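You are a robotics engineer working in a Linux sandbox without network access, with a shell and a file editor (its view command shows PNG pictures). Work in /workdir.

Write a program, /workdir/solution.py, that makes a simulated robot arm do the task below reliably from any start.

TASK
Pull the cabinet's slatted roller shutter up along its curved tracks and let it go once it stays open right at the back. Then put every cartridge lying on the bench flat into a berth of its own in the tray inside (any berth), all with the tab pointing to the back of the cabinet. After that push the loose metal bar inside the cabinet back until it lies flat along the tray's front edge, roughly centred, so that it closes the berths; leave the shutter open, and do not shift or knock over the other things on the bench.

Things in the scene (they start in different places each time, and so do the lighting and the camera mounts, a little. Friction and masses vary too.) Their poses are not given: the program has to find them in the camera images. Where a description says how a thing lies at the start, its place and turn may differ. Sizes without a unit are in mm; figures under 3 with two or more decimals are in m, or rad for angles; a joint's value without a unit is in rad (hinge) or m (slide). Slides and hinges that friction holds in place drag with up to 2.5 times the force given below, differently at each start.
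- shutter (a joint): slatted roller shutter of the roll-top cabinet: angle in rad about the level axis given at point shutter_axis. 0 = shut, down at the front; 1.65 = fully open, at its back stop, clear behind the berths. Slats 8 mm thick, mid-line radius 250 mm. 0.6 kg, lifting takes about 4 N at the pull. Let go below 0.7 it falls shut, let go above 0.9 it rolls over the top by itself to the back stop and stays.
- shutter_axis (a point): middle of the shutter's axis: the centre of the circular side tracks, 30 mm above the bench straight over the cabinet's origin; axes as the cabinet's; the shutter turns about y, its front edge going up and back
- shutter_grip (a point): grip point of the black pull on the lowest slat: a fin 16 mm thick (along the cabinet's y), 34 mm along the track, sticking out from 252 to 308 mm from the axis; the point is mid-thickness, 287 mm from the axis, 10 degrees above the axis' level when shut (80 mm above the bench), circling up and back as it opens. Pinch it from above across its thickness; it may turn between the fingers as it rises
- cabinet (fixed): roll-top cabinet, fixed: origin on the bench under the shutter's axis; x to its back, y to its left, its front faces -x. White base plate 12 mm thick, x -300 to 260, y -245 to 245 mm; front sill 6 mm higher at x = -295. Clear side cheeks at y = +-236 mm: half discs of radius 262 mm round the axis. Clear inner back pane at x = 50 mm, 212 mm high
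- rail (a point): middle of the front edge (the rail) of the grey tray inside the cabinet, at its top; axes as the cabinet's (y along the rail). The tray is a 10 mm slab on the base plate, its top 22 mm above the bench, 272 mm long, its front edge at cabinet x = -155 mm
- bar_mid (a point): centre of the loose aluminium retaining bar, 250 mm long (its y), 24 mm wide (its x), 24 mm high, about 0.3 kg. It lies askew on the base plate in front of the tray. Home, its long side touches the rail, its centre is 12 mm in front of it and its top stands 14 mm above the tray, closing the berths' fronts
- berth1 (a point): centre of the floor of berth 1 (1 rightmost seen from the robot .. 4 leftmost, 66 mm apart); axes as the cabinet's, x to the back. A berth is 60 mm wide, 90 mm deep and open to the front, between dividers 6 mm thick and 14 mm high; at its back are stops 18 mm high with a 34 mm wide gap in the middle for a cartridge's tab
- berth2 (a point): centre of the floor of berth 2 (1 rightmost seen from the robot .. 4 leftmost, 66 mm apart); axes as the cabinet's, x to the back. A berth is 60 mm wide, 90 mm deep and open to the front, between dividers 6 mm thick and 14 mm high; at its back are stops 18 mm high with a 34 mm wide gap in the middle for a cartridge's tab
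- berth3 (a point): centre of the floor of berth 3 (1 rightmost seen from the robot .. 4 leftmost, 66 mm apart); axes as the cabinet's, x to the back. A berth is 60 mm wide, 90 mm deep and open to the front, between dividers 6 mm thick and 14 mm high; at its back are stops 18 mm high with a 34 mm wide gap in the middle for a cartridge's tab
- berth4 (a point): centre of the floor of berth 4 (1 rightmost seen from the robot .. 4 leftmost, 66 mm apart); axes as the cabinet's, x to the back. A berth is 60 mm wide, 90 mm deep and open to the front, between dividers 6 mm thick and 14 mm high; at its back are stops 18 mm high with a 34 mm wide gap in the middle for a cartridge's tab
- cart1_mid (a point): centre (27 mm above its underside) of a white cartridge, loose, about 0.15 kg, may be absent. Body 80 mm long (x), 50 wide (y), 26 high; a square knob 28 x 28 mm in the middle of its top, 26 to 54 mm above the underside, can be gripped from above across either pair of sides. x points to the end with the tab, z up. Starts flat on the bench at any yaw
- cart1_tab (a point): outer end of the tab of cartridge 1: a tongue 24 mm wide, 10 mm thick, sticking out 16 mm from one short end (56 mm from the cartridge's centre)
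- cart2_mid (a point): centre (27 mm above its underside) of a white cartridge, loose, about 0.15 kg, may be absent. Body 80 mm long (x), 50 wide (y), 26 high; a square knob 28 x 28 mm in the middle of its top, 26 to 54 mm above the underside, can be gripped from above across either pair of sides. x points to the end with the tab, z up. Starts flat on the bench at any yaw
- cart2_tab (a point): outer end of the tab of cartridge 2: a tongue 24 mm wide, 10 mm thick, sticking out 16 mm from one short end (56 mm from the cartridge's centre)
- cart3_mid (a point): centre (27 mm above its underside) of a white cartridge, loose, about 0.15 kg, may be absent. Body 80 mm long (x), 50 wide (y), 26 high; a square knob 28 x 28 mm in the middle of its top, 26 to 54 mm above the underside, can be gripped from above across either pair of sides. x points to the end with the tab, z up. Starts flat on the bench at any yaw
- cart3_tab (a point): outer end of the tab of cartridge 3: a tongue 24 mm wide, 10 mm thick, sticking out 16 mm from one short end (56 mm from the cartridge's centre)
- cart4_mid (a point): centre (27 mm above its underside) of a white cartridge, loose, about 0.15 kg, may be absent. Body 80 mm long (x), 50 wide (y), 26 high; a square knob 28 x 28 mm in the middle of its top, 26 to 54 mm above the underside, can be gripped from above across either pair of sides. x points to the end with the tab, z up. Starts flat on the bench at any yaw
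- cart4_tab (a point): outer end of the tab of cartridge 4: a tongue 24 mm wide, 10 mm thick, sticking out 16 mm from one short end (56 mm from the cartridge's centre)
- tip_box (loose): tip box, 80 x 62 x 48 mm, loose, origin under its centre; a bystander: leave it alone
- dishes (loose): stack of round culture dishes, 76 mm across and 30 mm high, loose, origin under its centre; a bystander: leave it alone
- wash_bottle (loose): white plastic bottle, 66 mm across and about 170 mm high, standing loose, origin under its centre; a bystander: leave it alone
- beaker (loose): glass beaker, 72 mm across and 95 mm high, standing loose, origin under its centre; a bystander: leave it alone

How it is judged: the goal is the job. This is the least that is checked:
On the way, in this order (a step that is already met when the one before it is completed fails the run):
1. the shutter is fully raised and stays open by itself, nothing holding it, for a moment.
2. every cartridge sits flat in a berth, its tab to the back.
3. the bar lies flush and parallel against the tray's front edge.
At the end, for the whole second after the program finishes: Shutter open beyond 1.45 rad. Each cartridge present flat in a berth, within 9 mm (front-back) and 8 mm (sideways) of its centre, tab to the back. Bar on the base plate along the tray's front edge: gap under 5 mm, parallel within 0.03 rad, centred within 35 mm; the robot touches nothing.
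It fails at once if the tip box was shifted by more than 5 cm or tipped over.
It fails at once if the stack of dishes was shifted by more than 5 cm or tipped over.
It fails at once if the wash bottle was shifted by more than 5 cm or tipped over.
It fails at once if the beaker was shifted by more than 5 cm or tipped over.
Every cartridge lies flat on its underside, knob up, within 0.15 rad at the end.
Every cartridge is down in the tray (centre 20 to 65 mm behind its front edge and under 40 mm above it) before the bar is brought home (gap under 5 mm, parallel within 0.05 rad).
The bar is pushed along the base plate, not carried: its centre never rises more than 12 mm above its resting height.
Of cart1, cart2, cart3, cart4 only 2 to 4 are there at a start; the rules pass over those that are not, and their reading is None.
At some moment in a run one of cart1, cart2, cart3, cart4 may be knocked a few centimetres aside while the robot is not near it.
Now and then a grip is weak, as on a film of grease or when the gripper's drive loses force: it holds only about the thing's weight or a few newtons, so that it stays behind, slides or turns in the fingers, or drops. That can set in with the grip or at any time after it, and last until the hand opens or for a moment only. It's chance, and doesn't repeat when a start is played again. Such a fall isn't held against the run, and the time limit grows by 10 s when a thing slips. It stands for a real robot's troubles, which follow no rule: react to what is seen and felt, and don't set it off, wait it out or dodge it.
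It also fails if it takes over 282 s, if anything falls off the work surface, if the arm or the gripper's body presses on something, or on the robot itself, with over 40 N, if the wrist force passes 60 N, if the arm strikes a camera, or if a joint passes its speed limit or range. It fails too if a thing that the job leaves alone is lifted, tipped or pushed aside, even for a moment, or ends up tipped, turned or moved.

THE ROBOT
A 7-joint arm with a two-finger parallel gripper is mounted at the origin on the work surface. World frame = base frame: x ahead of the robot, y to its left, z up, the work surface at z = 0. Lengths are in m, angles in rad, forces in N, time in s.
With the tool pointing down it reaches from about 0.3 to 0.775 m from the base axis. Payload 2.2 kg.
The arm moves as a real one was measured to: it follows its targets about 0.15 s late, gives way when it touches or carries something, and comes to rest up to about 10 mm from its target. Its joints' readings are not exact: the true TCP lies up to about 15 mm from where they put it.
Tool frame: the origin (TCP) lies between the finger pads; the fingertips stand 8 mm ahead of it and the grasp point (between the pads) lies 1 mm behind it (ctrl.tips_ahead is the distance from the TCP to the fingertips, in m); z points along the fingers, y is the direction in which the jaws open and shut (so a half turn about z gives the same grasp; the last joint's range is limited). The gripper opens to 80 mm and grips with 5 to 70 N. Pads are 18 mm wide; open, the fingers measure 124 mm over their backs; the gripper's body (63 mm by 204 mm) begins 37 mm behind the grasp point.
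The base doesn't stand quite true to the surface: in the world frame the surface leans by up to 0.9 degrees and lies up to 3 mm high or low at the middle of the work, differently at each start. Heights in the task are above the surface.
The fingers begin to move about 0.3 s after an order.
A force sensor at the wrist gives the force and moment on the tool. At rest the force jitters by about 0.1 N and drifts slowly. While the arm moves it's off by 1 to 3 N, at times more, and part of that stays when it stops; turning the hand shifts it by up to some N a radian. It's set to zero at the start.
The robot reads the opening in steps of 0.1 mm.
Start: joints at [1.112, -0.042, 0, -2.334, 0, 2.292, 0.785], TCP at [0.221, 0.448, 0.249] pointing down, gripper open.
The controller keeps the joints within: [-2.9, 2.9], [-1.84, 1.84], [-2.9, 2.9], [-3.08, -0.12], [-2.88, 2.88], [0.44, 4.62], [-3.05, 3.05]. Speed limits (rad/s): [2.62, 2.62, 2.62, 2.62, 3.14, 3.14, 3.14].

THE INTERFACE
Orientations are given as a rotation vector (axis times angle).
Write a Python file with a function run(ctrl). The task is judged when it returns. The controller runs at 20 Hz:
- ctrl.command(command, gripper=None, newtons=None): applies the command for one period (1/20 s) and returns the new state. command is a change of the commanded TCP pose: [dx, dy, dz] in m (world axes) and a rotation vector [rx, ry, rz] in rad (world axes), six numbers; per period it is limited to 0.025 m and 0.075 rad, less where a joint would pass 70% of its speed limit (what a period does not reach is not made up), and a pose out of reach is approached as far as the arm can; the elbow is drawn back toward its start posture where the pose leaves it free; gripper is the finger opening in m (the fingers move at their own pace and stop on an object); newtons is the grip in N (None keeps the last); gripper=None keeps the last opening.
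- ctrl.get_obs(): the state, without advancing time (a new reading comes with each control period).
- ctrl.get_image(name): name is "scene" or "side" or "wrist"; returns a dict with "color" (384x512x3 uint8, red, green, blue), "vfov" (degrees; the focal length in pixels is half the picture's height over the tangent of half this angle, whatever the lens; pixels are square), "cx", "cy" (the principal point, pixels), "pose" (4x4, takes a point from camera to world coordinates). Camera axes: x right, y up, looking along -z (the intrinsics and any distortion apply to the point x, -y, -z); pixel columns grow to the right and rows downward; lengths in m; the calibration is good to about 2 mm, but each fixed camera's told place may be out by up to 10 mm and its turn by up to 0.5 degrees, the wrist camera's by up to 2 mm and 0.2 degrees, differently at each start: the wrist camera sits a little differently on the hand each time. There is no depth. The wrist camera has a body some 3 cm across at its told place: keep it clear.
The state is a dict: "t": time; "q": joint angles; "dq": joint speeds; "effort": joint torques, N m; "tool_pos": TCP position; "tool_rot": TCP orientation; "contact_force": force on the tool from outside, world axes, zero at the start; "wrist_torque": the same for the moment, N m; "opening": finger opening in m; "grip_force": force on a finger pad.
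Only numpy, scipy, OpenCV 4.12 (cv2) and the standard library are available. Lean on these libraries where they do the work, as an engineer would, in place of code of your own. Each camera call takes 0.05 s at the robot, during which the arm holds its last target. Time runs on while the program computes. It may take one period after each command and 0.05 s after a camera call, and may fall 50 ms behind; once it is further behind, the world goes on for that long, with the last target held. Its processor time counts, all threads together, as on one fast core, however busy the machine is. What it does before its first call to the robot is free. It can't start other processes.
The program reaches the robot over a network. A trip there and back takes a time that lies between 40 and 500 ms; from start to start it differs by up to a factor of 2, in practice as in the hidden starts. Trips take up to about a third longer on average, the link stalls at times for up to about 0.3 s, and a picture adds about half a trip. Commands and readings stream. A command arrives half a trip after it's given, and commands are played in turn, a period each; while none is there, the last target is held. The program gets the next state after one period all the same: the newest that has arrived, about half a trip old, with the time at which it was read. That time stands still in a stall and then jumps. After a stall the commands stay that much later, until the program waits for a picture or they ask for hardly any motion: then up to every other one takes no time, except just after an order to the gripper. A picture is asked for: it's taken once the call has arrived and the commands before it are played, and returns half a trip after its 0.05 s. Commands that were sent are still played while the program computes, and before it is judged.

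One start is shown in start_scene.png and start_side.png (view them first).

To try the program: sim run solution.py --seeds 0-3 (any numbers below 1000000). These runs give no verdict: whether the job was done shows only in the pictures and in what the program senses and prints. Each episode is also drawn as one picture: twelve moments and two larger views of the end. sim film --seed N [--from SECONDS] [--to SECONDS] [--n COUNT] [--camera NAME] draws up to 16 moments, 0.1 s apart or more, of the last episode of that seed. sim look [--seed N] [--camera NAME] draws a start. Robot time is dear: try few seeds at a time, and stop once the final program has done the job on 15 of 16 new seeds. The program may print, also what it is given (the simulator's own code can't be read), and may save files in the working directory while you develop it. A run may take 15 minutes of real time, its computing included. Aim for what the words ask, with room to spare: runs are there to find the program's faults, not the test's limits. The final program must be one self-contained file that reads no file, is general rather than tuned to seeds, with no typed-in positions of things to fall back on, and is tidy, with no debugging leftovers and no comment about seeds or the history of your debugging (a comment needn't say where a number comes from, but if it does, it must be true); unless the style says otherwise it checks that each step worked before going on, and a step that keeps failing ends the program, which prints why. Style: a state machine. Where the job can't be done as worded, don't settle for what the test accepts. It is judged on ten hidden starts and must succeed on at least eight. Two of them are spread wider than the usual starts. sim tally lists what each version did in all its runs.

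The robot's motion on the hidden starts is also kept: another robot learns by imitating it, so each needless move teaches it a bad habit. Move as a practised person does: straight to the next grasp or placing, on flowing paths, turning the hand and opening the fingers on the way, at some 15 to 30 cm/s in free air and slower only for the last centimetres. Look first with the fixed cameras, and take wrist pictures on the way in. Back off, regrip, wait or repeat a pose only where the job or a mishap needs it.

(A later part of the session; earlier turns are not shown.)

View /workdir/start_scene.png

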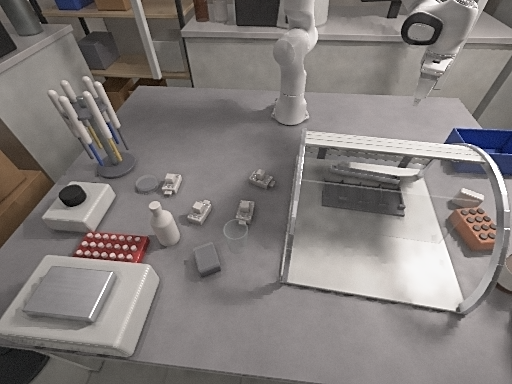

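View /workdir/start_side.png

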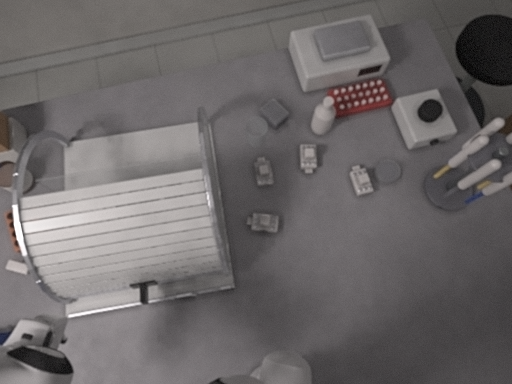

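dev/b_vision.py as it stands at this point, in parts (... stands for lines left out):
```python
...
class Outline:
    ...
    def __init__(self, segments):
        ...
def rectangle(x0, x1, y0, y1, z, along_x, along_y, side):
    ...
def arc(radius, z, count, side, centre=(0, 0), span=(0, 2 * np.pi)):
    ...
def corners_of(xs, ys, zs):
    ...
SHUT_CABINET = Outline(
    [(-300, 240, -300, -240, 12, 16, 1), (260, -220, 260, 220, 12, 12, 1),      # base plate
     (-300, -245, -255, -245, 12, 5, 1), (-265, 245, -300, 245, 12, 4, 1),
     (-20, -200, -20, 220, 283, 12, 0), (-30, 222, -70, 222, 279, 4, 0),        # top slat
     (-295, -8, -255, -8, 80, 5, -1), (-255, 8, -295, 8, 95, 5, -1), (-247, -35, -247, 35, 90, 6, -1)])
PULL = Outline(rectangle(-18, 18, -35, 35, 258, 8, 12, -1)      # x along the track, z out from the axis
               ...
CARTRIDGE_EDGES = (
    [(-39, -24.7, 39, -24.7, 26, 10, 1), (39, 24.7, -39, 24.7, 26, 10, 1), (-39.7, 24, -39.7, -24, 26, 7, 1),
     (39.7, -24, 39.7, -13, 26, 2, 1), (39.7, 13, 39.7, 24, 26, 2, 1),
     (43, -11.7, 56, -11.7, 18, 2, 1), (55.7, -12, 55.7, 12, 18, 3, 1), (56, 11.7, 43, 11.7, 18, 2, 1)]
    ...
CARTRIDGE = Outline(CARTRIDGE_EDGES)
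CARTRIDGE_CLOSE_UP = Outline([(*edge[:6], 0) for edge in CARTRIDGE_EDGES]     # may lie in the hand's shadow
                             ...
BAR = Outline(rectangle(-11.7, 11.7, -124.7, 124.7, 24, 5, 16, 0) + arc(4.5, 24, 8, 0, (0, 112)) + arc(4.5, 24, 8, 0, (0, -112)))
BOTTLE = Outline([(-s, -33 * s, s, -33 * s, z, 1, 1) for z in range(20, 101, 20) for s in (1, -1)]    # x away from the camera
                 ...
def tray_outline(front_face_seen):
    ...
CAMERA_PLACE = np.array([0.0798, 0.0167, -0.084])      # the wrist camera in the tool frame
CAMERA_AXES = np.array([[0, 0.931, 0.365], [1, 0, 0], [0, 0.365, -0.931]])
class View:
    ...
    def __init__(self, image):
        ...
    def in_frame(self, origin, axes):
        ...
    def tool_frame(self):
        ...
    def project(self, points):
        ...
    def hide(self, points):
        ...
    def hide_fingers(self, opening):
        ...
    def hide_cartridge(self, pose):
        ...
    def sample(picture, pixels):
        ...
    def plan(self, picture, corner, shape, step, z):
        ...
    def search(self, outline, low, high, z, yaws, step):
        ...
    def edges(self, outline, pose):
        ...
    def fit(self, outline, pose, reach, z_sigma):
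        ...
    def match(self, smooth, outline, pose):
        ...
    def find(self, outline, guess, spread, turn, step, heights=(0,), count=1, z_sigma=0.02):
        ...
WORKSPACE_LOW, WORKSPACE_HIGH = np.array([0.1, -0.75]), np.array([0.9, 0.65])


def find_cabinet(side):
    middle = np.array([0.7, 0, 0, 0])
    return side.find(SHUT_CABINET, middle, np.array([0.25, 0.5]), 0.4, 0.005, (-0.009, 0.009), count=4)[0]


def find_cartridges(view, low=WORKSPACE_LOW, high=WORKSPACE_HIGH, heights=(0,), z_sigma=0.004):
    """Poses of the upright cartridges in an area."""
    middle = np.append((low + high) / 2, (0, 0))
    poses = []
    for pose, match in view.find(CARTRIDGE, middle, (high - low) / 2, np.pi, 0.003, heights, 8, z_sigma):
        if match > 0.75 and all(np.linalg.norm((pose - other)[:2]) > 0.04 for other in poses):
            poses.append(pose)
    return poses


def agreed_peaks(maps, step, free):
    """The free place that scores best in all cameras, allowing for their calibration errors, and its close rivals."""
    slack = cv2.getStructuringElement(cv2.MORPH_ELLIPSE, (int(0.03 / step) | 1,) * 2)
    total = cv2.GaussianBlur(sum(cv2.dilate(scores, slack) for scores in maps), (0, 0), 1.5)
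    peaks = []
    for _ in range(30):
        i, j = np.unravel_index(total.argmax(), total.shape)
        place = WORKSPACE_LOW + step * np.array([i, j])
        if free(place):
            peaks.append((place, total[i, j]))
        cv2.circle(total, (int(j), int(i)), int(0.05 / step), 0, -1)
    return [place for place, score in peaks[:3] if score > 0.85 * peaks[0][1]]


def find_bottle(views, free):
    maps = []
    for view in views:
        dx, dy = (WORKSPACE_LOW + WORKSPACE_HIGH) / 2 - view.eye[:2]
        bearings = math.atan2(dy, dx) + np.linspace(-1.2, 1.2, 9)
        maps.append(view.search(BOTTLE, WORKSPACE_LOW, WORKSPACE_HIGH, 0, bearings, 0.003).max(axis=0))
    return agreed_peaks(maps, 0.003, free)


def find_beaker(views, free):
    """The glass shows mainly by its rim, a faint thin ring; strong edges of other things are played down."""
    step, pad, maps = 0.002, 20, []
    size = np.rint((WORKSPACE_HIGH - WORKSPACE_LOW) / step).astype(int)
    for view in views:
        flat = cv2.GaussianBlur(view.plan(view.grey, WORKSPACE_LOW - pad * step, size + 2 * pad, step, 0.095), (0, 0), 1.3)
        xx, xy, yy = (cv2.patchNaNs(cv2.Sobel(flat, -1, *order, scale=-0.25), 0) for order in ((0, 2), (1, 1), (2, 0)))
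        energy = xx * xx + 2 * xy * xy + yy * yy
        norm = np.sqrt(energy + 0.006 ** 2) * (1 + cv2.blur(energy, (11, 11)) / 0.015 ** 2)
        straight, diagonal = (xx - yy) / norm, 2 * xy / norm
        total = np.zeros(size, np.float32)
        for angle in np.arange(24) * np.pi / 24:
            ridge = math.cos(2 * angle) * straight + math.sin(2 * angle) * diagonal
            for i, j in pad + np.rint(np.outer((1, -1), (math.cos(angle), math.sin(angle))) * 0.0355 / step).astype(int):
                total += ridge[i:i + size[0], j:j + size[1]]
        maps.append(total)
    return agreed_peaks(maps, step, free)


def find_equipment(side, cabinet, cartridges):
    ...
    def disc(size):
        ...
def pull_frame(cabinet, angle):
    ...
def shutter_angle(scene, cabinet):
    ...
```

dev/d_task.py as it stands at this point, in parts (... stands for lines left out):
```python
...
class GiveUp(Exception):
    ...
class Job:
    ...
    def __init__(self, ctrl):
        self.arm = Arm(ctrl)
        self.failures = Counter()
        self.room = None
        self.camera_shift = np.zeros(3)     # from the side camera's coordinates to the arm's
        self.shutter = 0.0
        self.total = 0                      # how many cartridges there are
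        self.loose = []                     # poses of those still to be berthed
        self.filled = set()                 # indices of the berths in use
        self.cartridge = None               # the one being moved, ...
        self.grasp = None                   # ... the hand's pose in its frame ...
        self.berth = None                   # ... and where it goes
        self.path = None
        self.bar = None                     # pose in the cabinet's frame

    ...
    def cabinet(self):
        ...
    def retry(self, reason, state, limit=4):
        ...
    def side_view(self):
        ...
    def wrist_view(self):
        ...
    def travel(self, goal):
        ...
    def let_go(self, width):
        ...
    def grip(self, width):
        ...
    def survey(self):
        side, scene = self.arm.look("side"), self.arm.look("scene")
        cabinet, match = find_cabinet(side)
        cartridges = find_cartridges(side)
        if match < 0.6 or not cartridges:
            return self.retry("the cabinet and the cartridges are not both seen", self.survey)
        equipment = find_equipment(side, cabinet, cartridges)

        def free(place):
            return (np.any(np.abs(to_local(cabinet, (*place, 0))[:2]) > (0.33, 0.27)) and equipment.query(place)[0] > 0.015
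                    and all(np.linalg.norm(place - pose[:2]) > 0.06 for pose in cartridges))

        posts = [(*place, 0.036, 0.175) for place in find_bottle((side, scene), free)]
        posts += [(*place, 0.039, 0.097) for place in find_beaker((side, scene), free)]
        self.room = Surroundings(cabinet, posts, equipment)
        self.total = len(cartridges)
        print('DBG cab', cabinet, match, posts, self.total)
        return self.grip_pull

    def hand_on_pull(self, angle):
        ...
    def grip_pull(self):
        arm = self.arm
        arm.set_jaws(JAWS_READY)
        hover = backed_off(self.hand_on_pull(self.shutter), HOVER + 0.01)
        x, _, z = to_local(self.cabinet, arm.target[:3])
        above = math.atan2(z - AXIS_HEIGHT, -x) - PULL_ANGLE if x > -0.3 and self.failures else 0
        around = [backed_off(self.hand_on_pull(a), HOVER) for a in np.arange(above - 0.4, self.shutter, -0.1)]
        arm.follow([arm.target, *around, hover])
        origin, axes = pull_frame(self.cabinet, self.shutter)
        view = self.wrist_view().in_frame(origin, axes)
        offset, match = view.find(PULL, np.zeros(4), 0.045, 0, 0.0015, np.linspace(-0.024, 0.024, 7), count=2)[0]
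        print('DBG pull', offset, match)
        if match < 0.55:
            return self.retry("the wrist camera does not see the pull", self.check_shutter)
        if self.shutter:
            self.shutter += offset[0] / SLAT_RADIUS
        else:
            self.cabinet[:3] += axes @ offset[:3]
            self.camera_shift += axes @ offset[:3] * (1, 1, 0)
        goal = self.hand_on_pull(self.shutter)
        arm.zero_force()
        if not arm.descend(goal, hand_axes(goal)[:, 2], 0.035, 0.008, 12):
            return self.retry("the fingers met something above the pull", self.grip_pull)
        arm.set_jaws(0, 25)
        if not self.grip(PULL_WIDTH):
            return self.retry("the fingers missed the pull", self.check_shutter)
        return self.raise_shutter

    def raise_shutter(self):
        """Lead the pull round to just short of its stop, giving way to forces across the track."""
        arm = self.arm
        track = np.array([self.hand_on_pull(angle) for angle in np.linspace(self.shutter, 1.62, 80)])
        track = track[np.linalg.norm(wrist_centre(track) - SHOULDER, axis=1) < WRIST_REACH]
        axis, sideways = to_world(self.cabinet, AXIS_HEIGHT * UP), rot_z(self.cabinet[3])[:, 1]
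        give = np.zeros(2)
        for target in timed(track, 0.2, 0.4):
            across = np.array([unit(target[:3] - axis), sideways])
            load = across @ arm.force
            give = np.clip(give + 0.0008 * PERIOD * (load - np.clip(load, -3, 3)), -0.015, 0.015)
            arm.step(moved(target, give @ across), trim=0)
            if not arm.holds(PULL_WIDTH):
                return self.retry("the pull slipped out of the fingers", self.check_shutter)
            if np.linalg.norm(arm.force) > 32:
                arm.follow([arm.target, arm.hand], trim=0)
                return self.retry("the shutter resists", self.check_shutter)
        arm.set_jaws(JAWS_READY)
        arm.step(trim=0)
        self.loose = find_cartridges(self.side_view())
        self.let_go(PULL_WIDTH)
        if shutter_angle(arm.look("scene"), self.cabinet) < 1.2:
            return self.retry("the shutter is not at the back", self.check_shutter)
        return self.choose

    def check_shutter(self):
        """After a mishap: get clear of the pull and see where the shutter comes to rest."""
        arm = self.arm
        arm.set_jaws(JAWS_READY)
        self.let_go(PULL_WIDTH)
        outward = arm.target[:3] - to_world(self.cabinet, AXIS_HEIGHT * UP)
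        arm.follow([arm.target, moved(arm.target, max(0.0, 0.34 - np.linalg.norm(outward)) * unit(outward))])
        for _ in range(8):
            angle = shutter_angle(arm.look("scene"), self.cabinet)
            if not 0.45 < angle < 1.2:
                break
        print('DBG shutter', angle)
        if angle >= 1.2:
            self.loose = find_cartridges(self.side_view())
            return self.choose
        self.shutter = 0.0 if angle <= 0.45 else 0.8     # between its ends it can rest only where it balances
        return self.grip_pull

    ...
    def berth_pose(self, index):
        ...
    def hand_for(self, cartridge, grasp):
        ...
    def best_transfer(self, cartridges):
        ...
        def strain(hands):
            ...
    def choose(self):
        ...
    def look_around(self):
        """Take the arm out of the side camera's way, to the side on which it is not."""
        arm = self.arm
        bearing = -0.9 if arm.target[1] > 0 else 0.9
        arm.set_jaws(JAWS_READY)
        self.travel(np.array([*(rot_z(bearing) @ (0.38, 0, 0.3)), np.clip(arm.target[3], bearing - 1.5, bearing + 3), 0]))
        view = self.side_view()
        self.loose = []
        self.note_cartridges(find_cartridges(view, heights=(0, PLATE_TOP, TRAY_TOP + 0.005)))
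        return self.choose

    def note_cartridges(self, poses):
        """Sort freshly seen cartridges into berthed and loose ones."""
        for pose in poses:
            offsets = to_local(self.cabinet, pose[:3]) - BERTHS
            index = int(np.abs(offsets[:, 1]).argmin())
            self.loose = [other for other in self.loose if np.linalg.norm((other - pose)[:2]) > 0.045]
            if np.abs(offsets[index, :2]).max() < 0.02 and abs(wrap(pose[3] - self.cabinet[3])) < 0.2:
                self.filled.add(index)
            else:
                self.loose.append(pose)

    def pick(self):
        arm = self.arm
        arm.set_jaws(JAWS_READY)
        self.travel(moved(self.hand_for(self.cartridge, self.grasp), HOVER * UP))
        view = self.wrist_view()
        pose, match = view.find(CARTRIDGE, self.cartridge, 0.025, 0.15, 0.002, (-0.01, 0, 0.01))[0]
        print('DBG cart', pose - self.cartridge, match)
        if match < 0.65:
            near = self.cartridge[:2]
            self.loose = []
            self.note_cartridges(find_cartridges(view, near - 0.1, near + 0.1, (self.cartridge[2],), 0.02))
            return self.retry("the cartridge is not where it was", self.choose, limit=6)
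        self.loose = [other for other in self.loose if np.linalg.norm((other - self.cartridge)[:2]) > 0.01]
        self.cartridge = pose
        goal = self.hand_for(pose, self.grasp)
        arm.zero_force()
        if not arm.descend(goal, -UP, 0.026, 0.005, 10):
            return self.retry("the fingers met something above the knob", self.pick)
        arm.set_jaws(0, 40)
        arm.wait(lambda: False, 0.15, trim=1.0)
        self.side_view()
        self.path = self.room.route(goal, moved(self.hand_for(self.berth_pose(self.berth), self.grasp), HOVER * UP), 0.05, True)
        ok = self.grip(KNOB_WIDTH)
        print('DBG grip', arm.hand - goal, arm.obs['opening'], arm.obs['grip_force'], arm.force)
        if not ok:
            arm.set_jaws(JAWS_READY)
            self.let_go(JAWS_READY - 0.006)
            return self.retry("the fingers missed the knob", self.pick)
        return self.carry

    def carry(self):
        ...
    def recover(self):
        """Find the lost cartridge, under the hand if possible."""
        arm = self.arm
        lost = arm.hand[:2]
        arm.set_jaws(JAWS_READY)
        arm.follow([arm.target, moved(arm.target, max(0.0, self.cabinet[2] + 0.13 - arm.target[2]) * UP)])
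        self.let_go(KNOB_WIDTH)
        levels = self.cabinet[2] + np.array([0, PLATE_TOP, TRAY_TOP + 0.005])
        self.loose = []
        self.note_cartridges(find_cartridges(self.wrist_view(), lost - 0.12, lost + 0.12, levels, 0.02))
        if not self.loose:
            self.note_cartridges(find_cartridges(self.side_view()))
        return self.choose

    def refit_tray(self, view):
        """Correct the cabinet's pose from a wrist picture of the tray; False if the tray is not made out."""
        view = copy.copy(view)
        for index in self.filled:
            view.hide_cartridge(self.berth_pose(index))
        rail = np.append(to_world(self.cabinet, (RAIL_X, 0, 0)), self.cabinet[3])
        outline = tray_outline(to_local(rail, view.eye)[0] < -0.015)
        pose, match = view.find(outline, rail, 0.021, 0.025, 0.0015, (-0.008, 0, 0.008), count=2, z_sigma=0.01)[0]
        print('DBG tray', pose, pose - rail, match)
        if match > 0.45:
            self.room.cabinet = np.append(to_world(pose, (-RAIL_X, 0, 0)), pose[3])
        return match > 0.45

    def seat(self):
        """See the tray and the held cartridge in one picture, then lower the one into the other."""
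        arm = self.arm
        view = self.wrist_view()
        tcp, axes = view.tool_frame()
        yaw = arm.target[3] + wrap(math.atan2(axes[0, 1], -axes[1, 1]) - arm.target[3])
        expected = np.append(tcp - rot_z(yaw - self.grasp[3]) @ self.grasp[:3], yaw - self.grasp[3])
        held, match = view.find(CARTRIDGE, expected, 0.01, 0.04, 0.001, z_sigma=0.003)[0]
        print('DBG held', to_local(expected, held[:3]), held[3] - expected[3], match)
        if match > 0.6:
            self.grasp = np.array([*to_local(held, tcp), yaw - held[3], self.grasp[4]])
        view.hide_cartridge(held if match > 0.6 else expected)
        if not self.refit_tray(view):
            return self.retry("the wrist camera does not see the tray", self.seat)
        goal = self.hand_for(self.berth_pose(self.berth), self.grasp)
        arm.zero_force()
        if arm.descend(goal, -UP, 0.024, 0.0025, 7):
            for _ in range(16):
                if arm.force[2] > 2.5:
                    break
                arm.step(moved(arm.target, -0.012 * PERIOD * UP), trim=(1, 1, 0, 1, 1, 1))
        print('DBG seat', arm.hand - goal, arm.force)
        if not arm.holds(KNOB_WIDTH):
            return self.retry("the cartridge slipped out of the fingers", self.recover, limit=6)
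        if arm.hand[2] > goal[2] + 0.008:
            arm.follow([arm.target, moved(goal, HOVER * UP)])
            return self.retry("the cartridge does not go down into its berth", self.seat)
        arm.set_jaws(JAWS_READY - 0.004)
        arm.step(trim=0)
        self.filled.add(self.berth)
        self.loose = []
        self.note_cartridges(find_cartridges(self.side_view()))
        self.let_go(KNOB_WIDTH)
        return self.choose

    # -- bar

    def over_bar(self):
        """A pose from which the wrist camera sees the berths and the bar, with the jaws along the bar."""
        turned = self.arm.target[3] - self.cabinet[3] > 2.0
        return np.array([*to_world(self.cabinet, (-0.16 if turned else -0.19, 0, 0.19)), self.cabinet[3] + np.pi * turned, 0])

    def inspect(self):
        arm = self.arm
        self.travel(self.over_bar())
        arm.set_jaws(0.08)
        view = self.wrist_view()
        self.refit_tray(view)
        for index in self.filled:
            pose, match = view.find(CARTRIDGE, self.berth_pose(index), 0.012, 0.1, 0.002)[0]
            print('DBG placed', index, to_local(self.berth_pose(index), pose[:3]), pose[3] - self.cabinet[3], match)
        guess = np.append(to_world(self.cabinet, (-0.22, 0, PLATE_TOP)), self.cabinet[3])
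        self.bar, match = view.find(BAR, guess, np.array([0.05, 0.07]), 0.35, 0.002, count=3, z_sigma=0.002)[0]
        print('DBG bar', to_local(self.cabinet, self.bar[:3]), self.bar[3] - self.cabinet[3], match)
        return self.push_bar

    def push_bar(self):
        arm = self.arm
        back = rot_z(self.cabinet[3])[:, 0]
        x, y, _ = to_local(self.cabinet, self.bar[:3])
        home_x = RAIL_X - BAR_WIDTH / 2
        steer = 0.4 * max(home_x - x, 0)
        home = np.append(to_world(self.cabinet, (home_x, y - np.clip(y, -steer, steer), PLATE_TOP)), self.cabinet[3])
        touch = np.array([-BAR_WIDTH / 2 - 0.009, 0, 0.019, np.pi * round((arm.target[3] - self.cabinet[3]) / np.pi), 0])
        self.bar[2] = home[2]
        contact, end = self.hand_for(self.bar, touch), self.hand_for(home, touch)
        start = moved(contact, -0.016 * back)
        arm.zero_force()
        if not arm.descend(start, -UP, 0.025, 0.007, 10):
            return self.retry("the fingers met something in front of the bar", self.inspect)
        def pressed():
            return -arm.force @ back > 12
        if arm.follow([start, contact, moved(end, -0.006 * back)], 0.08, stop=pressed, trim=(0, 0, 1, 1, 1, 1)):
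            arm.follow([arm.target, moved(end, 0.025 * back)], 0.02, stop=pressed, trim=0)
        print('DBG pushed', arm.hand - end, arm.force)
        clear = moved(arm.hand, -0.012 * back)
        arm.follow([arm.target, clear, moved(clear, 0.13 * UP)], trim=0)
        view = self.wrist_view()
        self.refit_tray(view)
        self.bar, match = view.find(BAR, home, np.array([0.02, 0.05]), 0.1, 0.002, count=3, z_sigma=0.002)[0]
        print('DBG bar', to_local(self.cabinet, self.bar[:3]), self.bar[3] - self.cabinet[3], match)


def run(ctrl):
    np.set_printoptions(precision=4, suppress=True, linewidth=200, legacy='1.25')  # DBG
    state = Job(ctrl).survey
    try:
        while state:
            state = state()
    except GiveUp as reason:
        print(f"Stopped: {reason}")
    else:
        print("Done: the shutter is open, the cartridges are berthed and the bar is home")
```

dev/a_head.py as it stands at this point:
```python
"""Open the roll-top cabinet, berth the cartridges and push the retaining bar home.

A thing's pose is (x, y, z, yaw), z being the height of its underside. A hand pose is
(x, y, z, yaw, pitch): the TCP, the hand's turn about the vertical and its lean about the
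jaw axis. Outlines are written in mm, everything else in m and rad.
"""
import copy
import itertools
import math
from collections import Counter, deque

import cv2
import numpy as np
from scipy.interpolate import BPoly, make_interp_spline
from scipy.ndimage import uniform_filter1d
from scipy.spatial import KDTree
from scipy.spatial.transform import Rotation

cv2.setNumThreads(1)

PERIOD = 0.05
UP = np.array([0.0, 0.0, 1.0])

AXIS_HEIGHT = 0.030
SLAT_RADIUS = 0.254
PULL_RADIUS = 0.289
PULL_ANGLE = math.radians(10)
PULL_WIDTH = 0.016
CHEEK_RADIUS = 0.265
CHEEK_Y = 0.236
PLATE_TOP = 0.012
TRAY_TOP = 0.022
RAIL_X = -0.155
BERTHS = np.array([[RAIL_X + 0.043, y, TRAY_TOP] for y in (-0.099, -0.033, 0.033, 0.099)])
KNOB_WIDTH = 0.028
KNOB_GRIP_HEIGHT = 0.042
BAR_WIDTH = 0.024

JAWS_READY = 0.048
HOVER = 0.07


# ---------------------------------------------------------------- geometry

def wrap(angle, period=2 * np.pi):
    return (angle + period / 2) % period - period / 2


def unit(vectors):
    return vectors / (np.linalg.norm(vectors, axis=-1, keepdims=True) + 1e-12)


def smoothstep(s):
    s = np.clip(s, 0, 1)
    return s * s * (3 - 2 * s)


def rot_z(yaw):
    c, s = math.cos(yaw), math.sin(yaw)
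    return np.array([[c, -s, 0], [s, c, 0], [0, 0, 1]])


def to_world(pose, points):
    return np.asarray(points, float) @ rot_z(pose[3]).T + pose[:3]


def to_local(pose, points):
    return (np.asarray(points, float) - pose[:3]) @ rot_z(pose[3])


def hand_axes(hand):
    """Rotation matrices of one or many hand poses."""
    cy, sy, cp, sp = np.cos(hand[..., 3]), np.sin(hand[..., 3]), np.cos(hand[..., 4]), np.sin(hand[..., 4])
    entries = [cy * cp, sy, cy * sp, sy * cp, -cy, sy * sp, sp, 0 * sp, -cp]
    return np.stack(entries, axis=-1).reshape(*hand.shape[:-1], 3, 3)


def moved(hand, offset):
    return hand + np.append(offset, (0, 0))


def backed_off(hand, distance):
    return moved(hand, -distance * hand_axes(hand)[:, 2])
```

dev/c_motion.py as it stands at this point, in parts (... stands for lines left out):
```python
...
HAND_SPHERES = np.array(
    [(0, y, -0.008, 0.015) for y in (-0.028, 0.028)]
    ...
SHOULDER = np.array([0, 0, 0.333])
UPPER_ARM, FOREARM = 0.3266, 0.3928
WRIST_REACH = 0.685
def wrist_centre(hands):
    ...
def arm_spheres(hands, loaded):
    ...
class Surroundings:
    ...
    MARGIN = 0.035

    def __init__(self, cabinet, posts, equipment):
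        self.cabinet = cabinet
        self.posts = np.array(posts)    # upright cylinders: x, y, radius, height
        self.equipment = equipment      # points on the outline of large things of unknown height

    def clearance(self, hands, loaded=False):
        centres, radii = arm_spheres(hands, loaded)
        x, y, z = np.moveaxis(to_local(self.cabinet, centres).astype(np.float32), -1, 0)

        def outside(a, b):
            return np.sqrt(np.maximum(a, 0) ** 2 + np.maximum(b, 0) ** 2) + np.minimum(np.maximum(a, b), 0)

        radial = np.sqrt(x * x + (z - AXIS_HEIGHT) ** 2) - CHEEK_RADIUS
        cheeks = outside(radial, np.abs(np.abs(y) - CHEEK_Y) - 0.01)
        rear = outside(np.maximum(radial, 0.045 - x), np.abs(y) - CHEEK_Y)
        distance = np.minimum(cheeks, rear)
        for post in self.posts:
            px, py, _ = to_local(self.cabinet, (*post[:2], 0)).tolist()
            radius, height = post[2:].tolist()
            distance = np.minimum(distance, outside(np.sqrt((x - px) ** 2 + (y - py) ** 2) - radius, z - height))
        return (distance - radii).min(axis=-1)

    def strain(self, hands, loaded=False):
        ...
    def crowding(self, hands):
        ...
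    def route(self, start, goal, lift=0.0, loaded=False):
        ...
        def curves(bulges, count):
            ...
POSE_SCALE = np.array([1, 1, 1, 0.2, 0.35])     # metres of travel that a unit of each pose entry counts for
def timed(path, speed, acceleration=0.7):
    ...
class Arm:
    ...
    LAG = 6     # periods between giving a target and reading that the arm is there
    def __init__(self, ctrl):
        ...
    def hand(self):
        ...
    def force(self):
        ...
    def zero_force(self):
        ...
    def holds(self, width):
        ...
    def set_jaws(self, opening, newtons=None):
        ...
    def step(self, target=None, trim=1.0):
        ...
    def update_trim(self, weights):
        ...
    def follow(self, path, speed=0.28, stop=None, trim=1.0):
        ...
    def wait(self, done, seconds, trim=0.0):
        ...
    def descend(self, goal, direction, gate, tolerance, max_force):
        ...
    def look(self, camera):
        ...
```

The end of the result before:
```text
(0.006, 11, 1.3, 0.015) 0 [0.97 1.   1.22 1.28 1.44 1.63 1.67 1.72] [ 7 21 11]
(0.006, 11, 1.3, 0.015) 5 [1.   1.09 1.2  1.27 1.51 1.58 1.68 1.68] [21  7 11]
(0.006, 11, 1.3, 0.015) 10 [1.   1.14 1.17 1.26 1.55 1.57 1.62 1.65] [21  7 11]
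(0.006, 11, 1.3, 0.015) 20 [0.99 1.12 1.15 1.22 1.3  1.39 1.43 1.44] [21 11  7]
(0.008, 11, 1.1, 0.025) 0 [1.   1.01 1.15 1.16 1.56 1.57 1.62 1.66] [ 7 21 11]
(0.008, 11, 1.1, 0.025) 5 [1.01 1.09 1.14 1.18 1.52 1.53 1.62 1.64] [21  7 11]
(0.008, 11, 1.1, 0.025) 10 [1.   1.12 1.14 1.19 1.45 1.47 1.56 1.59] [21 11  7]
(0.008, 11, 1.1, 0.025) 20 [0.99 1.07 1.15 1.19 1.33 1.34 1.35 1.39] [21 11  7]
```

```bash
cd /workdir; cat > dev/ed.py <<'E'
class F:
    def __init__(s,n): s.n=f'dev/{n}.py'; s.s=open(s.n).read()
    def rep(s,a,b):
        assert s.s.count(a)==1,(s.s.count(a),a); s.s=s.s.replace(a,b); s.save()
    def span(s,a,b,t):
        i=s.s.index(a); j=s.s.index(b,i); s.s=s.s[:i]+t+s.s[j:]; s.save()
    def save(s): open(s.n,'w').write(s.s)
E
PYTHONPATH=dev python3 - <<'E'
from ed import F
v=F('b_vision')
v.span('def agreed_peaks','def find_bottle','''def agreed_peaks(maps, step):
    """The place that scores best in all cameras, allowing for their calibration errors, and any close rivals."""
    slack = cv2.getStructuringElement(cv2.MORPH_ELLIPSE, (int(0.03 / step) | 1,) * 2)
    total = cv2.GaussianBlur(sum(cv2.dilate(scores, slack) for scores in maps), (0, 0), 1.5)
    enough, peaks = 0.88 * total.max(), []
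    while len(peaks) < 4 and total.max() > enough:
        i, j = np.unravel_index(total.argmax(), total.shape)
        peaks.append(WORKSPACE_LOW + step * np.array([i, j]))
        cv2.circle(total, (int(j), int(i)), int(0.04 / step), 0, -1)
    return peaks


''')
v.s=v.s.replace('views, free)','views)').replace(', free)',')').replace('0.0355 / step','0.034 / step'); v.save()
t=F('d_task')
t.span('        equipment = find_eq','        self.total = len(','''        posts = [(*place, 0.036, 0.175) for place in find_bottle((side, scene))]
        posts += [(*place, 0.039, 0.097) for place in find_beaker((side, scene))]
        self.room = Surroundings(cabinet, posts, find_equipment(side, cabinet, cartridges))
''')
t.rep("            self.camera_shift += axes @ offset[:3] * (1, 1, 0)\n","            self.camera_shift[:2] += axes[:2] @ offset[:3]\n            self.room.posts[:, :2] += axes[:2] @ offset[:3]\n")
t.rep("        self.shutter = 0.0\n","        self.tray_fitted = False\n        self.shutter = 0.0\n")
t.rep("        self.bar = None                     # pose in the cabinet's frame","        self.bar = None")
t.span('    def note_cartridges','    def pick','''    def berth_of(self, pose, tolerance):
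        """The berth in which a cartridge at this pose sits properly, if any."""
        offsets = np.abs(to_local(self.cabinet, pose[:3]) - BERTHS).max(axis=1)
        seated = offsets.min() < tolerance and abs(wrap(pose[3] - self.cabinet[3])) < 0.15
        return int(offsets.argmin()) if seated else None

    def sort_cartridges(self, poses, tolerance=0.009):
        """Sort freshly seen cartridges into berthed and loose ones."""
        berths = [self.berth_of(pose, tolerance) for pose in poses]
        self.filled |= set(berths) - {None}
        self.loose = [pose for pose, berth in zip(poses, berths) if berth is None]

    def scan_bench(self):
        """List the cartridges that the side camera sees outside the cabinet."""
        self.loose = [pose for pose in find_cartridges(self.side_view()) if not self.room.inside(pose)]

    def scan_near(self, view, place):
        levels = self.cabinet[2] + np.array([0, PLATE_TOP, TRAY_TOP + 0.005])
        self.sort_cartridges(find_cartridges(view, place[:2] - 0.13, place[:2] + 0.13, levels, 0.02, 0.66))

''')
v.rep("heights=(0,), z_sigma=0.004):","heights=(0,), z_sigma=0.004, least=0.75):"); v.rep("match > 0.75 and","match > least and")
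t.s=t.s.replace("self.loose = find_cartridges(self.side_view())","self.scan_bench()")
t.span("        view = self.side_view()\n        self.loose = []","        return self.choose","        self.sort_cartridges(find_cartridges(self.side_view(), heights=(0, TRAY_TOP)), 0.03)\n")
t.span("            near = self.cartridge[:2]","            return self.retry","            self.scan_near(view, self.cartridge)\n")
t.rep("        self.loose = [other for other in self.loose if np.linalg.norm((other - self.cartridge)[:2]) > 0.01]\n        self.cartridge = pose\n        goal = self.hand_for(pose, self.grasp)","        self.cartridge, _ = view.fit(CARTRIDGE_CLOSE_UP, pose, 3, 0.01)\n        goal = self.hand_for(self.cartridge, self.grasp)")
t.rep("        arm.wait(lambda: False, 0.15, trim=1.0)\n        self.side_view()\n","        arm.wait(lambda: False, 0.3, trim=1.0)\n")
t.span("        self.path = self.room.route(goal","        ok =","""        hover = moved(self.hand_for(self.berth_pose(self.berth), self.grasp), HOVER * UP)
        self.path = self.room.route(goal, hover, hover[2] - goal[2] if self.room.inside(goal) else 0.055, loaded=True)
""")
t.span("        levels = self.cabinet[2] + np.array([0, PLATE_TOP, TRAY_TOP + 0.005])\n        self.loose = []","    def refit_tray","""        self.scan_near(self.wrist_view(), lost)
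        if not self.loose:
            self.scan_bench()
        return self.choose

""")
t.span("    def refit_tray","    # -- bar",'''    def refit_tray(self, view):
        """Correct the cabinet's pose from a wrist picture of the tray, where enough of it shows."""
        for index in self.filled:
            view.hide_cartridge(self.berth_pose(index))
        rail = np.append(to_world(self.cabinet, (RAIL_X, 0, 0)), self.cabinet[3])
        outline = tray_outline(to_local(rail, view.eye)[0] < -0.015)
        if self.tray_fitted:
            pose, match = view.find(outline, rail, 0.007, 0, 0.001, z_sigma=0.001)[0]
            pose[3] = (pose[3] + 2 * rail[3]) / 3
        else:
            pose, match = view.find(outline, rail, 0.024, 0.03, 0.0015, (-0.008, 0, 0.008), count=2, z_sigma=0.01)[0]
        print('DBG tray', pose - rail, match)
        if match > 0.45:
            self.room.cabinet = np.append(to_world(pose, (-RAIL_X, 0, 0)), pose[3])
            self.tray_fitted = True

    def refit_grasp(self, view):
        """Measure where the cartridge sits in the fingers, and leave it out of the picture."""
        tcp, tool = view.tool_frame()
        axes = tool @ hand_axes(self.grasp).T
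        expected = np.append(-self.grasp[:3], 0)
        held, match = view.in_frame(tcp, axes).find(CARTRIDGE_CLOSE_UP, expected, 0.008, 0, 0.001, (-0.008, -0.004, 0, 0.004), z_sigma=0.004)[0]
        print('DBG held', held - expected, match)
        if match > 0.5:
            self.grasp = np.append(-held[:3], self.grasp[3:])
        view.hide_cartridge(np.append(tcp - axes @ self.grasp[:3], math.atan2(axes[1, 0], axes[0, 0])))

    def seat(self):
        """See the tray and the held cartridge in one picture, then lower the one into the other."""
        arm = self.arm
        view = self.wrist_view()
        self.refit_grasp(view)
        self.refit_tray(view)
        if not self.tray_fitted:
            arm.follow([arm.target, moved(arm.target, 0.03 * UP)])
            return self.retry("the wrist camera does not see the tray", self.seat)
        goal = self.hand_for(self.berth_pose(self.berth), self.grasp)
        arm.zero_force()
        if arm.descend(moved(goal, 0.001 * UP), -UP, 0.02, 0.0025, 6):
            for _ in range(20):
                if arm.force[2] > 2 or not arm.holds(KNOB_WIDTH):
                    break
                arm.step(moved(arm.target, -0.01 * PERIOD * UP), trim=0)
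        print('DBG seat', arm.hand - goal, arm.force)
        if not arm.holds(KNOB_WIDTH):
            return self.retry("the cartridge slipped out of the fingers", self.recover, limit=6)
        if arm.hand[2] > goal[2] + 0.009:
            arm.follow([arm.target, moved(goal, HOVER * UP)], trim=0)
            return self.retry("the cartridge does not go down into its berth", self.seat)
        arm.set_jaws(JAWS_READY - 0.004)
        arm.step(trim=0)
        self.filled.add(self.berth)
        self.scan_bench()
        self.let_go(KNOB_WIDTH)
        return self.choose

''')
t.span("    def inspect","def run",'''    def inspect(self):
        """On the way to the bar, make sure of the berths and find the bar."""
        self.travel(self.over_bar())
        view = self.wrist_view()
        amiss = set()
        for index in self.filled:
            pose, match = view.find(CARTRIDGE, self.berth_pose(index), 0.012, 0.1, 0.002, z_sigma=0.005)[0]
            print('DBG placed', index, to_local(self.berth_pose(index), pose[:3]), pose[3] - self.cabinet[3], match)
            if match < 0.55 or self.berth_of(pose, 0.009) != index:
                amiss.add(index)
        if amiss:
            self.filled -= amiss
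            self.scan_near(view, to_world(self.cabinet, BERTHS.mean(axis=0)))
            return self.retry("a cartridge does not sit in its berth", self.choose)
        guess = np.append(to_world(self.cabinet, (-0.215, 0, PLATE_TOP)), self.cabinet[3])
        self.bar, match = view.find(BAR, guess, np.array([0.056, 0.08]), 0.4, 0.002, count=3, z_sigma=0.002)[0]
        print('DBG bar', to_local(self.cabinet, self.bar[:3]), self.bar[3] - self.cabinet[3], match)
        if match < 0.5:
            return self.retry("the bar is not seen", self.inspect)
        return self.push_bar

    def push_bar(self):
        """Push with both fingertips, spread along the bar, until the rail pushes back."""
        arm = self.arm
        arm.set_jaws(0.08)
        back = rot_z(self.cabinet[3])[:, 0]
        x, y, _ = to_local(self.cabinet, self.bar[:3])
        steer = 0.4 * max(BAR_HOME_X - x, 0)
        home = np.append(to_world(self.cabinet, (BAR_HOME_X, y - np.clip(y, -steer, steer), PLATE_TOP)), self.cabinet[3])
        self.bar[2] = home[2]
        touch = np.array([-BAR_WIDTH / 2 - 0.009, 0, 0.02, np.pi * round((arm.target[3] - self.cabinet[3]) / np.pi), 0])
        contact, end = self.hand_for(self.bar, touch), self.hand_for(home, touch)
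        start = moved(contact, -0.016 * back)
        arm.zero_force()
        if not arm.descend(start, -UP, 0.025, 0.007, 10):
            return self.retry("the fingers met something in front of the bar", self.inspect)

        def pressed():
            return -arm.force @ back > 9

        if arm.follow([start, contact, end], 0.07, stop=pressed, trim=(0, 0, 1, 0, 0, 0)):
            arm.follow([end, moved(end, 0.025 * back)], 0.025, stop=pressed, trim=0)
        print('DBG pushed', arm.hand - end, arm.force)
        clear = moved(end, ((arm.hand - end)[:3] @ back - 0.018) * back)
        arm.follow([arm.target, clear, moved(clear, 0.02 * UP - 0.008 * back), moved(clear, 0.13 * UP)], trim=0)
        return self.check_bar

    def check_bar(self):
        home = np.append(to_world(self.cabinet, (BAR_HOME_X, 0, PLATE_TOP)), self.cabinet[3])
        self.bar, match = self.wrist_view().find(BAR, home, np.array([0.02, 0.05]), 0.1, 0.002, count=3, z_sigma=0.002)[0]
        x, y, _ = to_local(home, self.bar[:3])
        print('DBG bar end', x, y, self.bar[3] - home[3], match)
        if match < 0.5 or x < -0.005 or abs(y) > 0.033 or abs(self.bar[3] - home[3]) > 0.03:
            return self.retry("the bar is not home", self.inspect, limit=2)
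        if shutter_angle(self.arm.look("scene"), self.cabinet) < 1.2:
            raise GiveUp("the shutter has not stayed open")
        return None


''')
F('a_head').rep("BAR_WIDTH = 0.024\n","BAR_WIDTH = 0.024\nBAR_HOME_X = RAIL_X - BAR_WIDTH / 2\n")
F('a_head').rep("KNOB_GRIP_HEIGHT = 0.042","KNOB_GRIP_HEIGHT = 0.040")
F('c_motion').rep("    def clearance(",'''    def inside(self, pose):
        """Whether this place is over the cabinet's base plate."""
        x, y, _ = to_local(self.cabinet, pose[:3])
        return x > -0.3 and abs(y) < CHEEK_Y

    def clearance(''')
E
dev/r.sh 16 4 20
```

```text
seed 16: ran (61.18 s, 1.25 s of it while the program computed)
  peaks (forces smoothed over 0.04 s; joint_speed as a share of its limit): {'wrist_N': 13.94, 'joint_speed': 0.44}
  printed:
    DBG cab [ 0.6947  0.1054  0.0009 -0.0153] 0.8707989126011946 [(0.736, -0.351, 0.036, 0.175), (0.8079999999999999, -0.21399999999999997, 0.039, 0.097)] 3
    DBG pull [0.0074 0.008  0.0031 0.0072] 0.8818518694709329
    DBG choice [ 0.4852 -0.3886  0.0003 -0.412 ] 0 [1.5708 0.    ] 0.2776517527320347 0.09426781368255616
    DBG cart [-0.0067 -0.0074  0.0109  0.0007] 0.7931477161163979
    DBG grip [ 0.0008 -0.0005  0.0023  0.0133  0.0046] 0.027809999999999998 39.95826780796051 [0.2226 0.0863 1.1668]
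    DBG held [-0.0006  0.0027 -0.0004  0.0039] 0.7986952039930556
    DBG tray [ 0.0006 -0.009   0.0014  0.0032] 0.8225732778573965
    DBG seat [-0.0003 -0.0011 -0.0002 -0.0012 -0.0139] [-1.8924 -0.9997  4.5809]
    DBG choice [ 0.5113 -0.2826  0.0003 -0.9708] 1 [3.1416 0.3   ] 0.35417343314869654 0.03671086412668228
    DBG cart [-0.0049 -0.009   0.0109 -0.0057] 0.7921483612060547
    DBG grip [ 0.0014  0.0011  0.0027 -0.0054  0.0034] 0.027809999999999998 39.60619926452637 [-0.6931 -0.4619 -0.8181]
    DBG held [-0.0011 -0.0011 -0.0032  0.0035] 0.6539901450828269
    DBG tray [ 0.0012 -0.0024  0.0002  0.0007] 0.5104976067176232
    DBG seat [ 0.0015 -0.0015  0.0094  0.0057  0.0035] [ 1.4261  2.5803 20.6688]
    31.6 s: the cartridge does not go down into its berth; trying again
    DBG held [-0.0011  0.0016  0.0051 -0.0016] 0.648253674777049
    DBG tray [-0.0004  0.0005  0.0002 -0.0019] 0.7504885355631511
    DBG seat [-0.0001 -0.      0.0016 -0.0002 -0.0012] [-0.0388 -0.3877  2.0516]
    DBG choice [ 0.6649 -0.2319  0.0003 -2.5956] 2 [ 1.5708 -0.3   ] 5.87555656055691 -0.026891316682100295
    DBG cart [-0.0057 -0.01    0.0109 -0.0011] 0.8032644653320312
    DBG grip [ 0.0019 -0.0007  0.0016 -0.0008 -0.0027] 0.027809999999999998 39.95893478393555 [-0.2423  0.1685  2.7728]
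    DBG held [-0.0005 -0.0052 -0.0028 -0.0063] 0.6838966927877287
    DBG tray [ 0.0026 -0.0008  0.0007  0.0008] 0.5820066663953993
    DBG seat [-0.0004 -0.0025  0.0115  0.0267 -0.0121] [-3.9495  2.0809 11.9866]
    48.7 s: the cartridge does not go down into its berth; trying again
    DBG held [-0.0002  0.      0.0002 -0.0103] 0.6966950021139006
    DBG tray [-0.0004  0.0066  0.0002 -0.0016] 0.6657269047755822
    DBG seat [ 0.0002  0.0002 -0.0018 -0.0005  0.001 ] [-1.1988  0.2745  2.0388]
    DBG placed 0 [ 0.0026 -0.0048 -0.0002] -0.01137318156833961 0.7090038299560547
    DBG placed 1 [-0.0007 -0.0052 -0.0008] 0.010744080561926488 0.9531407674153646
    DBG placed 2 [0.0039 0.0001 0.004 ] -0.022799435038524052 0.8562551799573397
    DBG bar [-0.212  -0.0237  0.0117] 0.053185398167483876 0.6691616321432179
    DBG pushed [-0.0036 -0.0029  0.      0.0009  0.013 ] [-9.4515 -2.3315  5.2008]
    DBG bar end -0.0031198937065428384 -0.004822970026814016 -0.0102526591580325 0.7776968725796404
    Done: the shutter is open, the cartridges are berthed and the bar is home
seed 16 drawn, picture: /workdir/pics/film_29_16.png
1 run
seed 4: ran (72.66 s, 1.09 s of it while the program computed)
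  peaks (forces smoothed over 0.04 s; joint_speed as a share of its limit): {'wrist_N': 13.4, 'joint_speed': 0.57}
  printed:
    DBG cab [ 0.6787  0.2377 -0.0014 -0.0664] 0.901451940121858 [(0.727, -0.327, 0.036, 0.175), (0.792, -0.14400000000000002, 0.039, 0.097)] 4
    DBG pull [ 0.011   0.0035 -0.0093  0.01  ] 0.888211170832316
    DBG choice [ 0.5135 -0.2653  0.0002 -1.6928] 1 [3.1416 0.    ] 0.3222144372615956 0.09072339189052582
    DBG cart [-0.0018 -0.009   0.0103 -0.0196] 0.7886904452709441
    DBG grip [0.0015 0.0007 0.0027 0.0036 0.0126] 0.027809999999999998 39.99640703201294 [-0.5562 -0.274   1.7631]
    DBG held [ 0.0019  0.0004 -0.0048  0.014 ] 0.516325227145491
    DBG tray [ 0.0025 -0.0069 -0.0013  0.0145] 0.6627760262324892
    DBG seat [ 0.0002 -0.0008  0.0012  0.0036 -0.0003] [-0.5658  0.0475  2.9765]
    DBG choice [ 0.6616 -0.1862  0.0002  2.939 ] 2 [0. 0.] 0.5742981017752953 0.026380142390727994
    DBG cart [-0.0031 -0.0106  0.0098  0.0064] 0.9117033386230469
    DBG grip [ 0.0009  0.0004  0.0022  0.0059 -0.0002] 0.027913 39.84940946102142 [-2.0664  0.0122  4.199 ]
    DBG held [ 0.      0.0001 -0.0035 -0.0015] 0.6206952079397733
    DBG tray [ 0.0011 -0.0001  0.0007 -0.0021] 0.8127522264790331
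    DBG seat [-0.     -0.0003  0.0006 -0.0154  0.0035] [-0.604  -1.3235  3.1779]
    DBG choice [ 0.3969 -0.4097  0.0002 -3.4564] 0 [1.5708 0.    ] 0.5893279963235966 0.21765517842769622
    DBG cart [-0.0081 -0.0121  0.0091  0.0027] 0.8562433624267578
    DBG grip [ 0.0022  0.0002  0.0004 -0.0031 -0.0117] 0.027809999999999998 39.967820048332214 [-0.8789  1.234   2.2548]
    39.9 s: the cartridge slipped out of the fingers; trying again
    DBG choice [ 0.4015 -0.4313  0.0107 -3.4235] 0 [1.5708 0.    ] 0.48768883524560475 0.22042014849185942
    DBG cart [ 0.0003  0.0006 -0.001   0.0015] 0.78120361328125
    DBG grip [ 0.0004 -0.0005  0.0034  0.0003  0.0011] 0.027809999999999998 40.06514847278595 [-0.2497  0.1548  1.2244]
    DBG held [-0.0035  0.0089 -0.0029 -0.0019] 0.3919247713955966
    DBG tray [-0.0022  0.0046  0.0002  0.0005] 0.37912824749946594
    DBG seat [-0.0009 -0.0004  0.0041  0.0004 -0.0014] [-1.1368 -0.6012  4.6812]
    DBG choice [ 0.6628 -0.0893  0.0002 -0.6094] 3 [1.5708 0.45  ] 1.243071958624306 0.009681573331356046
    DBG cart [ 0.0014 -0.0091  0.0074  0.0151] 0.9150223603119721
    DBG grip [ 0.0016 -0.0002  0.0024  0.0192  0.006 ] 0.027809999999999998 39.77765142917633 [-0.3318  0.0511  0.6829]
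    DBG held [-0.0001  0.0008 -0.0035 -0.0204] 0.6539380815294054
    DBG tray [ 0.0005  0.0026  0.0001 -0.0019] 0.5699083209037781
    DBG seat [ 0.0004  0.0007  0.0004  0.0015 -0.0068] [-0.5868 -0.3512  2.4458]
    DBG placed 0 [ 0.0041 -0.0034  0.0017] -0.008480791083778375 0.8368186950683594
    DBG placed 1 [ 0.0027 -0.0029  0.0025] 0.00814246047048059 0.945935513110871
    DBG placed 2 [ 0.0005 -0.0034  0.0022] -0.01550424076108707 0.9090038867706948
    DBG placed 3 [ 0.0039 -0.0042  0.0006] 0.01517239317172911 0.8349806043836806
    DBG bar [-0.2131 -0.0051  0.0112] -0.07234251721962784 0.8000976957123855
    DBG pushed [-0.0052  0.001   0.0008 -0.0164  0.0079] [-9.4652 -2.591   4.8844]
    DBG bar end -0.0028996736769326638 0.001954922185033122 -0.0057681454764146115 0.8522511843977303
    Done: the shutter is open, the cartridges are berthed and the bar is home
seed 4 drawn, picture: /workdir/pics/film_30_4.png
1 run
seed 20: ran (69.85 s, 0.97 s of it while the program computed)
  peaks (forces smoothed over 0.04 s; joint_speed as a share of its limit): {'wrist_N': 36.01, 'joint_speed': 0.46}
  printed:
    DBG cab [ 0.6488  0.2636 -0.007   0.014 ] 0.9125304291213768 [(0.718, -0.378, 0.036, 0.175), (0.754, -0.17999999999999994, 0.039, 0.097)] 3
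    DBG pull [0.0098 0.009  0.0008 0.0057] 0.9052256774902344
    DBG choice [ 0.4302 -0.3741  0.0004 -2.3556] 1 [3.1416 0.    ] 0.49801781704802084 0.16157927417755127
    DBG cart [-0.0075 -0.0135  0.0062  0.0069] 0.846815654209682
    DBG grip [ 0.0016 -0.0001  0.002   0.0048  0.0124] 0.027809999999999998 39.69541668891907 [-1.329   0.3951  3.3325]
    DBG held [-0.001   0.0003 -0.0009 -0.0085] 0.5980473534535553
    DBG tray [ 0.0059 -0.0083  0.001   0.0069] 0.7454492157580805
    DBG seat [ 0.0005 -0.0009  0.0008  0.0063 -0.0041] [-1.6929 -0.1457  3.3868]
    DBG choice [ 0.448  -0.548   0.0003  1.4615] 2 [0. 0.] 0.5686775320078513 0.19254621696472168
    DBG cart [-0.0072 -0.0106  0.0151  0.0123] 0.877495346069336
    DBG grip [ 0.0007 -0.001   0.0016 -0.0011  0.0018] 0.027809999999999998 40.23408651351929 [-0.1894  1.5002  4.4495]
    DBG held [ 0.0001 -0.0005 -0.0051 -0.0046] 0.6257123311360677
    DBG tray [ 0.0026 -0.0012 -0.0004  0.0032] 0.629749966650894
    DBG seat [-0.0017 -0.0024  0.0147 -0.0091 -0.004 ] [-2.5843 -0.8459  7.319 ]
    35.1 s: the cartridge does not go down into its berth; trying again
    DBG held [ 0.      0.0002  0.0001 -0.0085] 0.5959004886814805
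    DBG tray [-0.0005  0.0001  0.0004  0.0024] 0.6114821340523514
    DBG seat [-0.0004 -0.0001  0.002  -0.0002  0.001 ] [-0.3368 -0.8138  2.1573]
    DBG choice [ 0.511  -0.4201  0.0003 -2.6586] 0 [1.5708 0.    ] 0.4223048124489632 0.07210299772024155
    DBG cart [-0.0073 -0.0135  0.011   0.0074] 0.7241613006591797
    DBG grip [ 0.001  -0.001   0.0022  0.0194 -0.0023] 0.027809999999999998 39.667680859565735 [0.0467 0.138  1.055 ]
    DBG held [ 0.0002 -0.0027 -0.0026 -0.0059] 0.7124163150787354
    DBG tray [-0.0043  0.0027  0.      0.0024] 0.3346802294254303
    DBG seat [-0.0016 -0.0006  0.0029  0.0035 -0.0043] [-3.0536 -0.4947  2.4739]
    DBG placed 0 [0.0001 0.0009 0.0028] -0.024589221795092403 0.8781354522705078
    DBG placed 1 [ 0.0015 -0.0001  0.0018] -0.0003015922361084347 0.9517602725904815
    DBG placed 2 [-0.0004 -0.0015  0.0033] 0.0011155080372073495 0.8978127824499252
    DBG bar [-0.2171 -0.0135  0.01  ] 0.07320703389413487 0.86819471161941
    DBG pushed [-0.0074 -0.0022  0.0001  0.0048  0.0085] [-9.2396 -2.7065  5.3308]
    DBG bar end -0.0053199305963429104 -0.0013565590300630257 -0.016002382166684714 0.8942143670443831
    58.5 s: the bar is not home; trying again
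    DBG placed 0 [-0.0004  0.0013  0.0032] -0.02011779316596177 0.8892156024311864
    DBG placed 1 [0.0013 0.0001 0.0026] -0.002547832055156452 0.9595103596532067
    DBG placed 2 [-0.0002 -0.0011  0.002 ] -0.0046175742004746015 0.8752201504177517
    DBG bar [-0.1719 -0.0025  0.0109] -0.017115703987182575 0.868258837995858
    DBG pushed [-0.0066  0.0022  0.0049 -0.0191  0.0142] [-10.7515  -1.7472   9.9258]
    DBG bar end -0.005374189950989451 -0.001417539374274628 -0.015335224519759482 0.9130433838942955
    63.2 s: the bar is not home; trying again
    DBG placed 0 [-0.0002  0.0013  0.0034] -0.020961709159456998 0.9099829917730287
    DBG placed 1 [0.0013 0.0002 0.0028] -5.3146662609381e-06 0.9483011822367824
    DBG placed 2 [-0.0003 -0.0009  0.0015] -0.0014685464122180351 0.8931503295898438
    DBG bar [-0.1719 -0.0024  0.011 ] -0.015965246585717463 0.856985355245656
    DBG pushed [-0.0066  0.0021  0.0033 -0.0102  0.0128] [-9.0599 -1.3102  6.3486]
    DBG bar end -0.005356434468210734 -0.0014096582632014288 -0.017779020117082718 0.9031331292514143
    Stopped: the bar is not home
seed 20 drawn, picture: /workdir/pics/film_31_20.png
1 run
```

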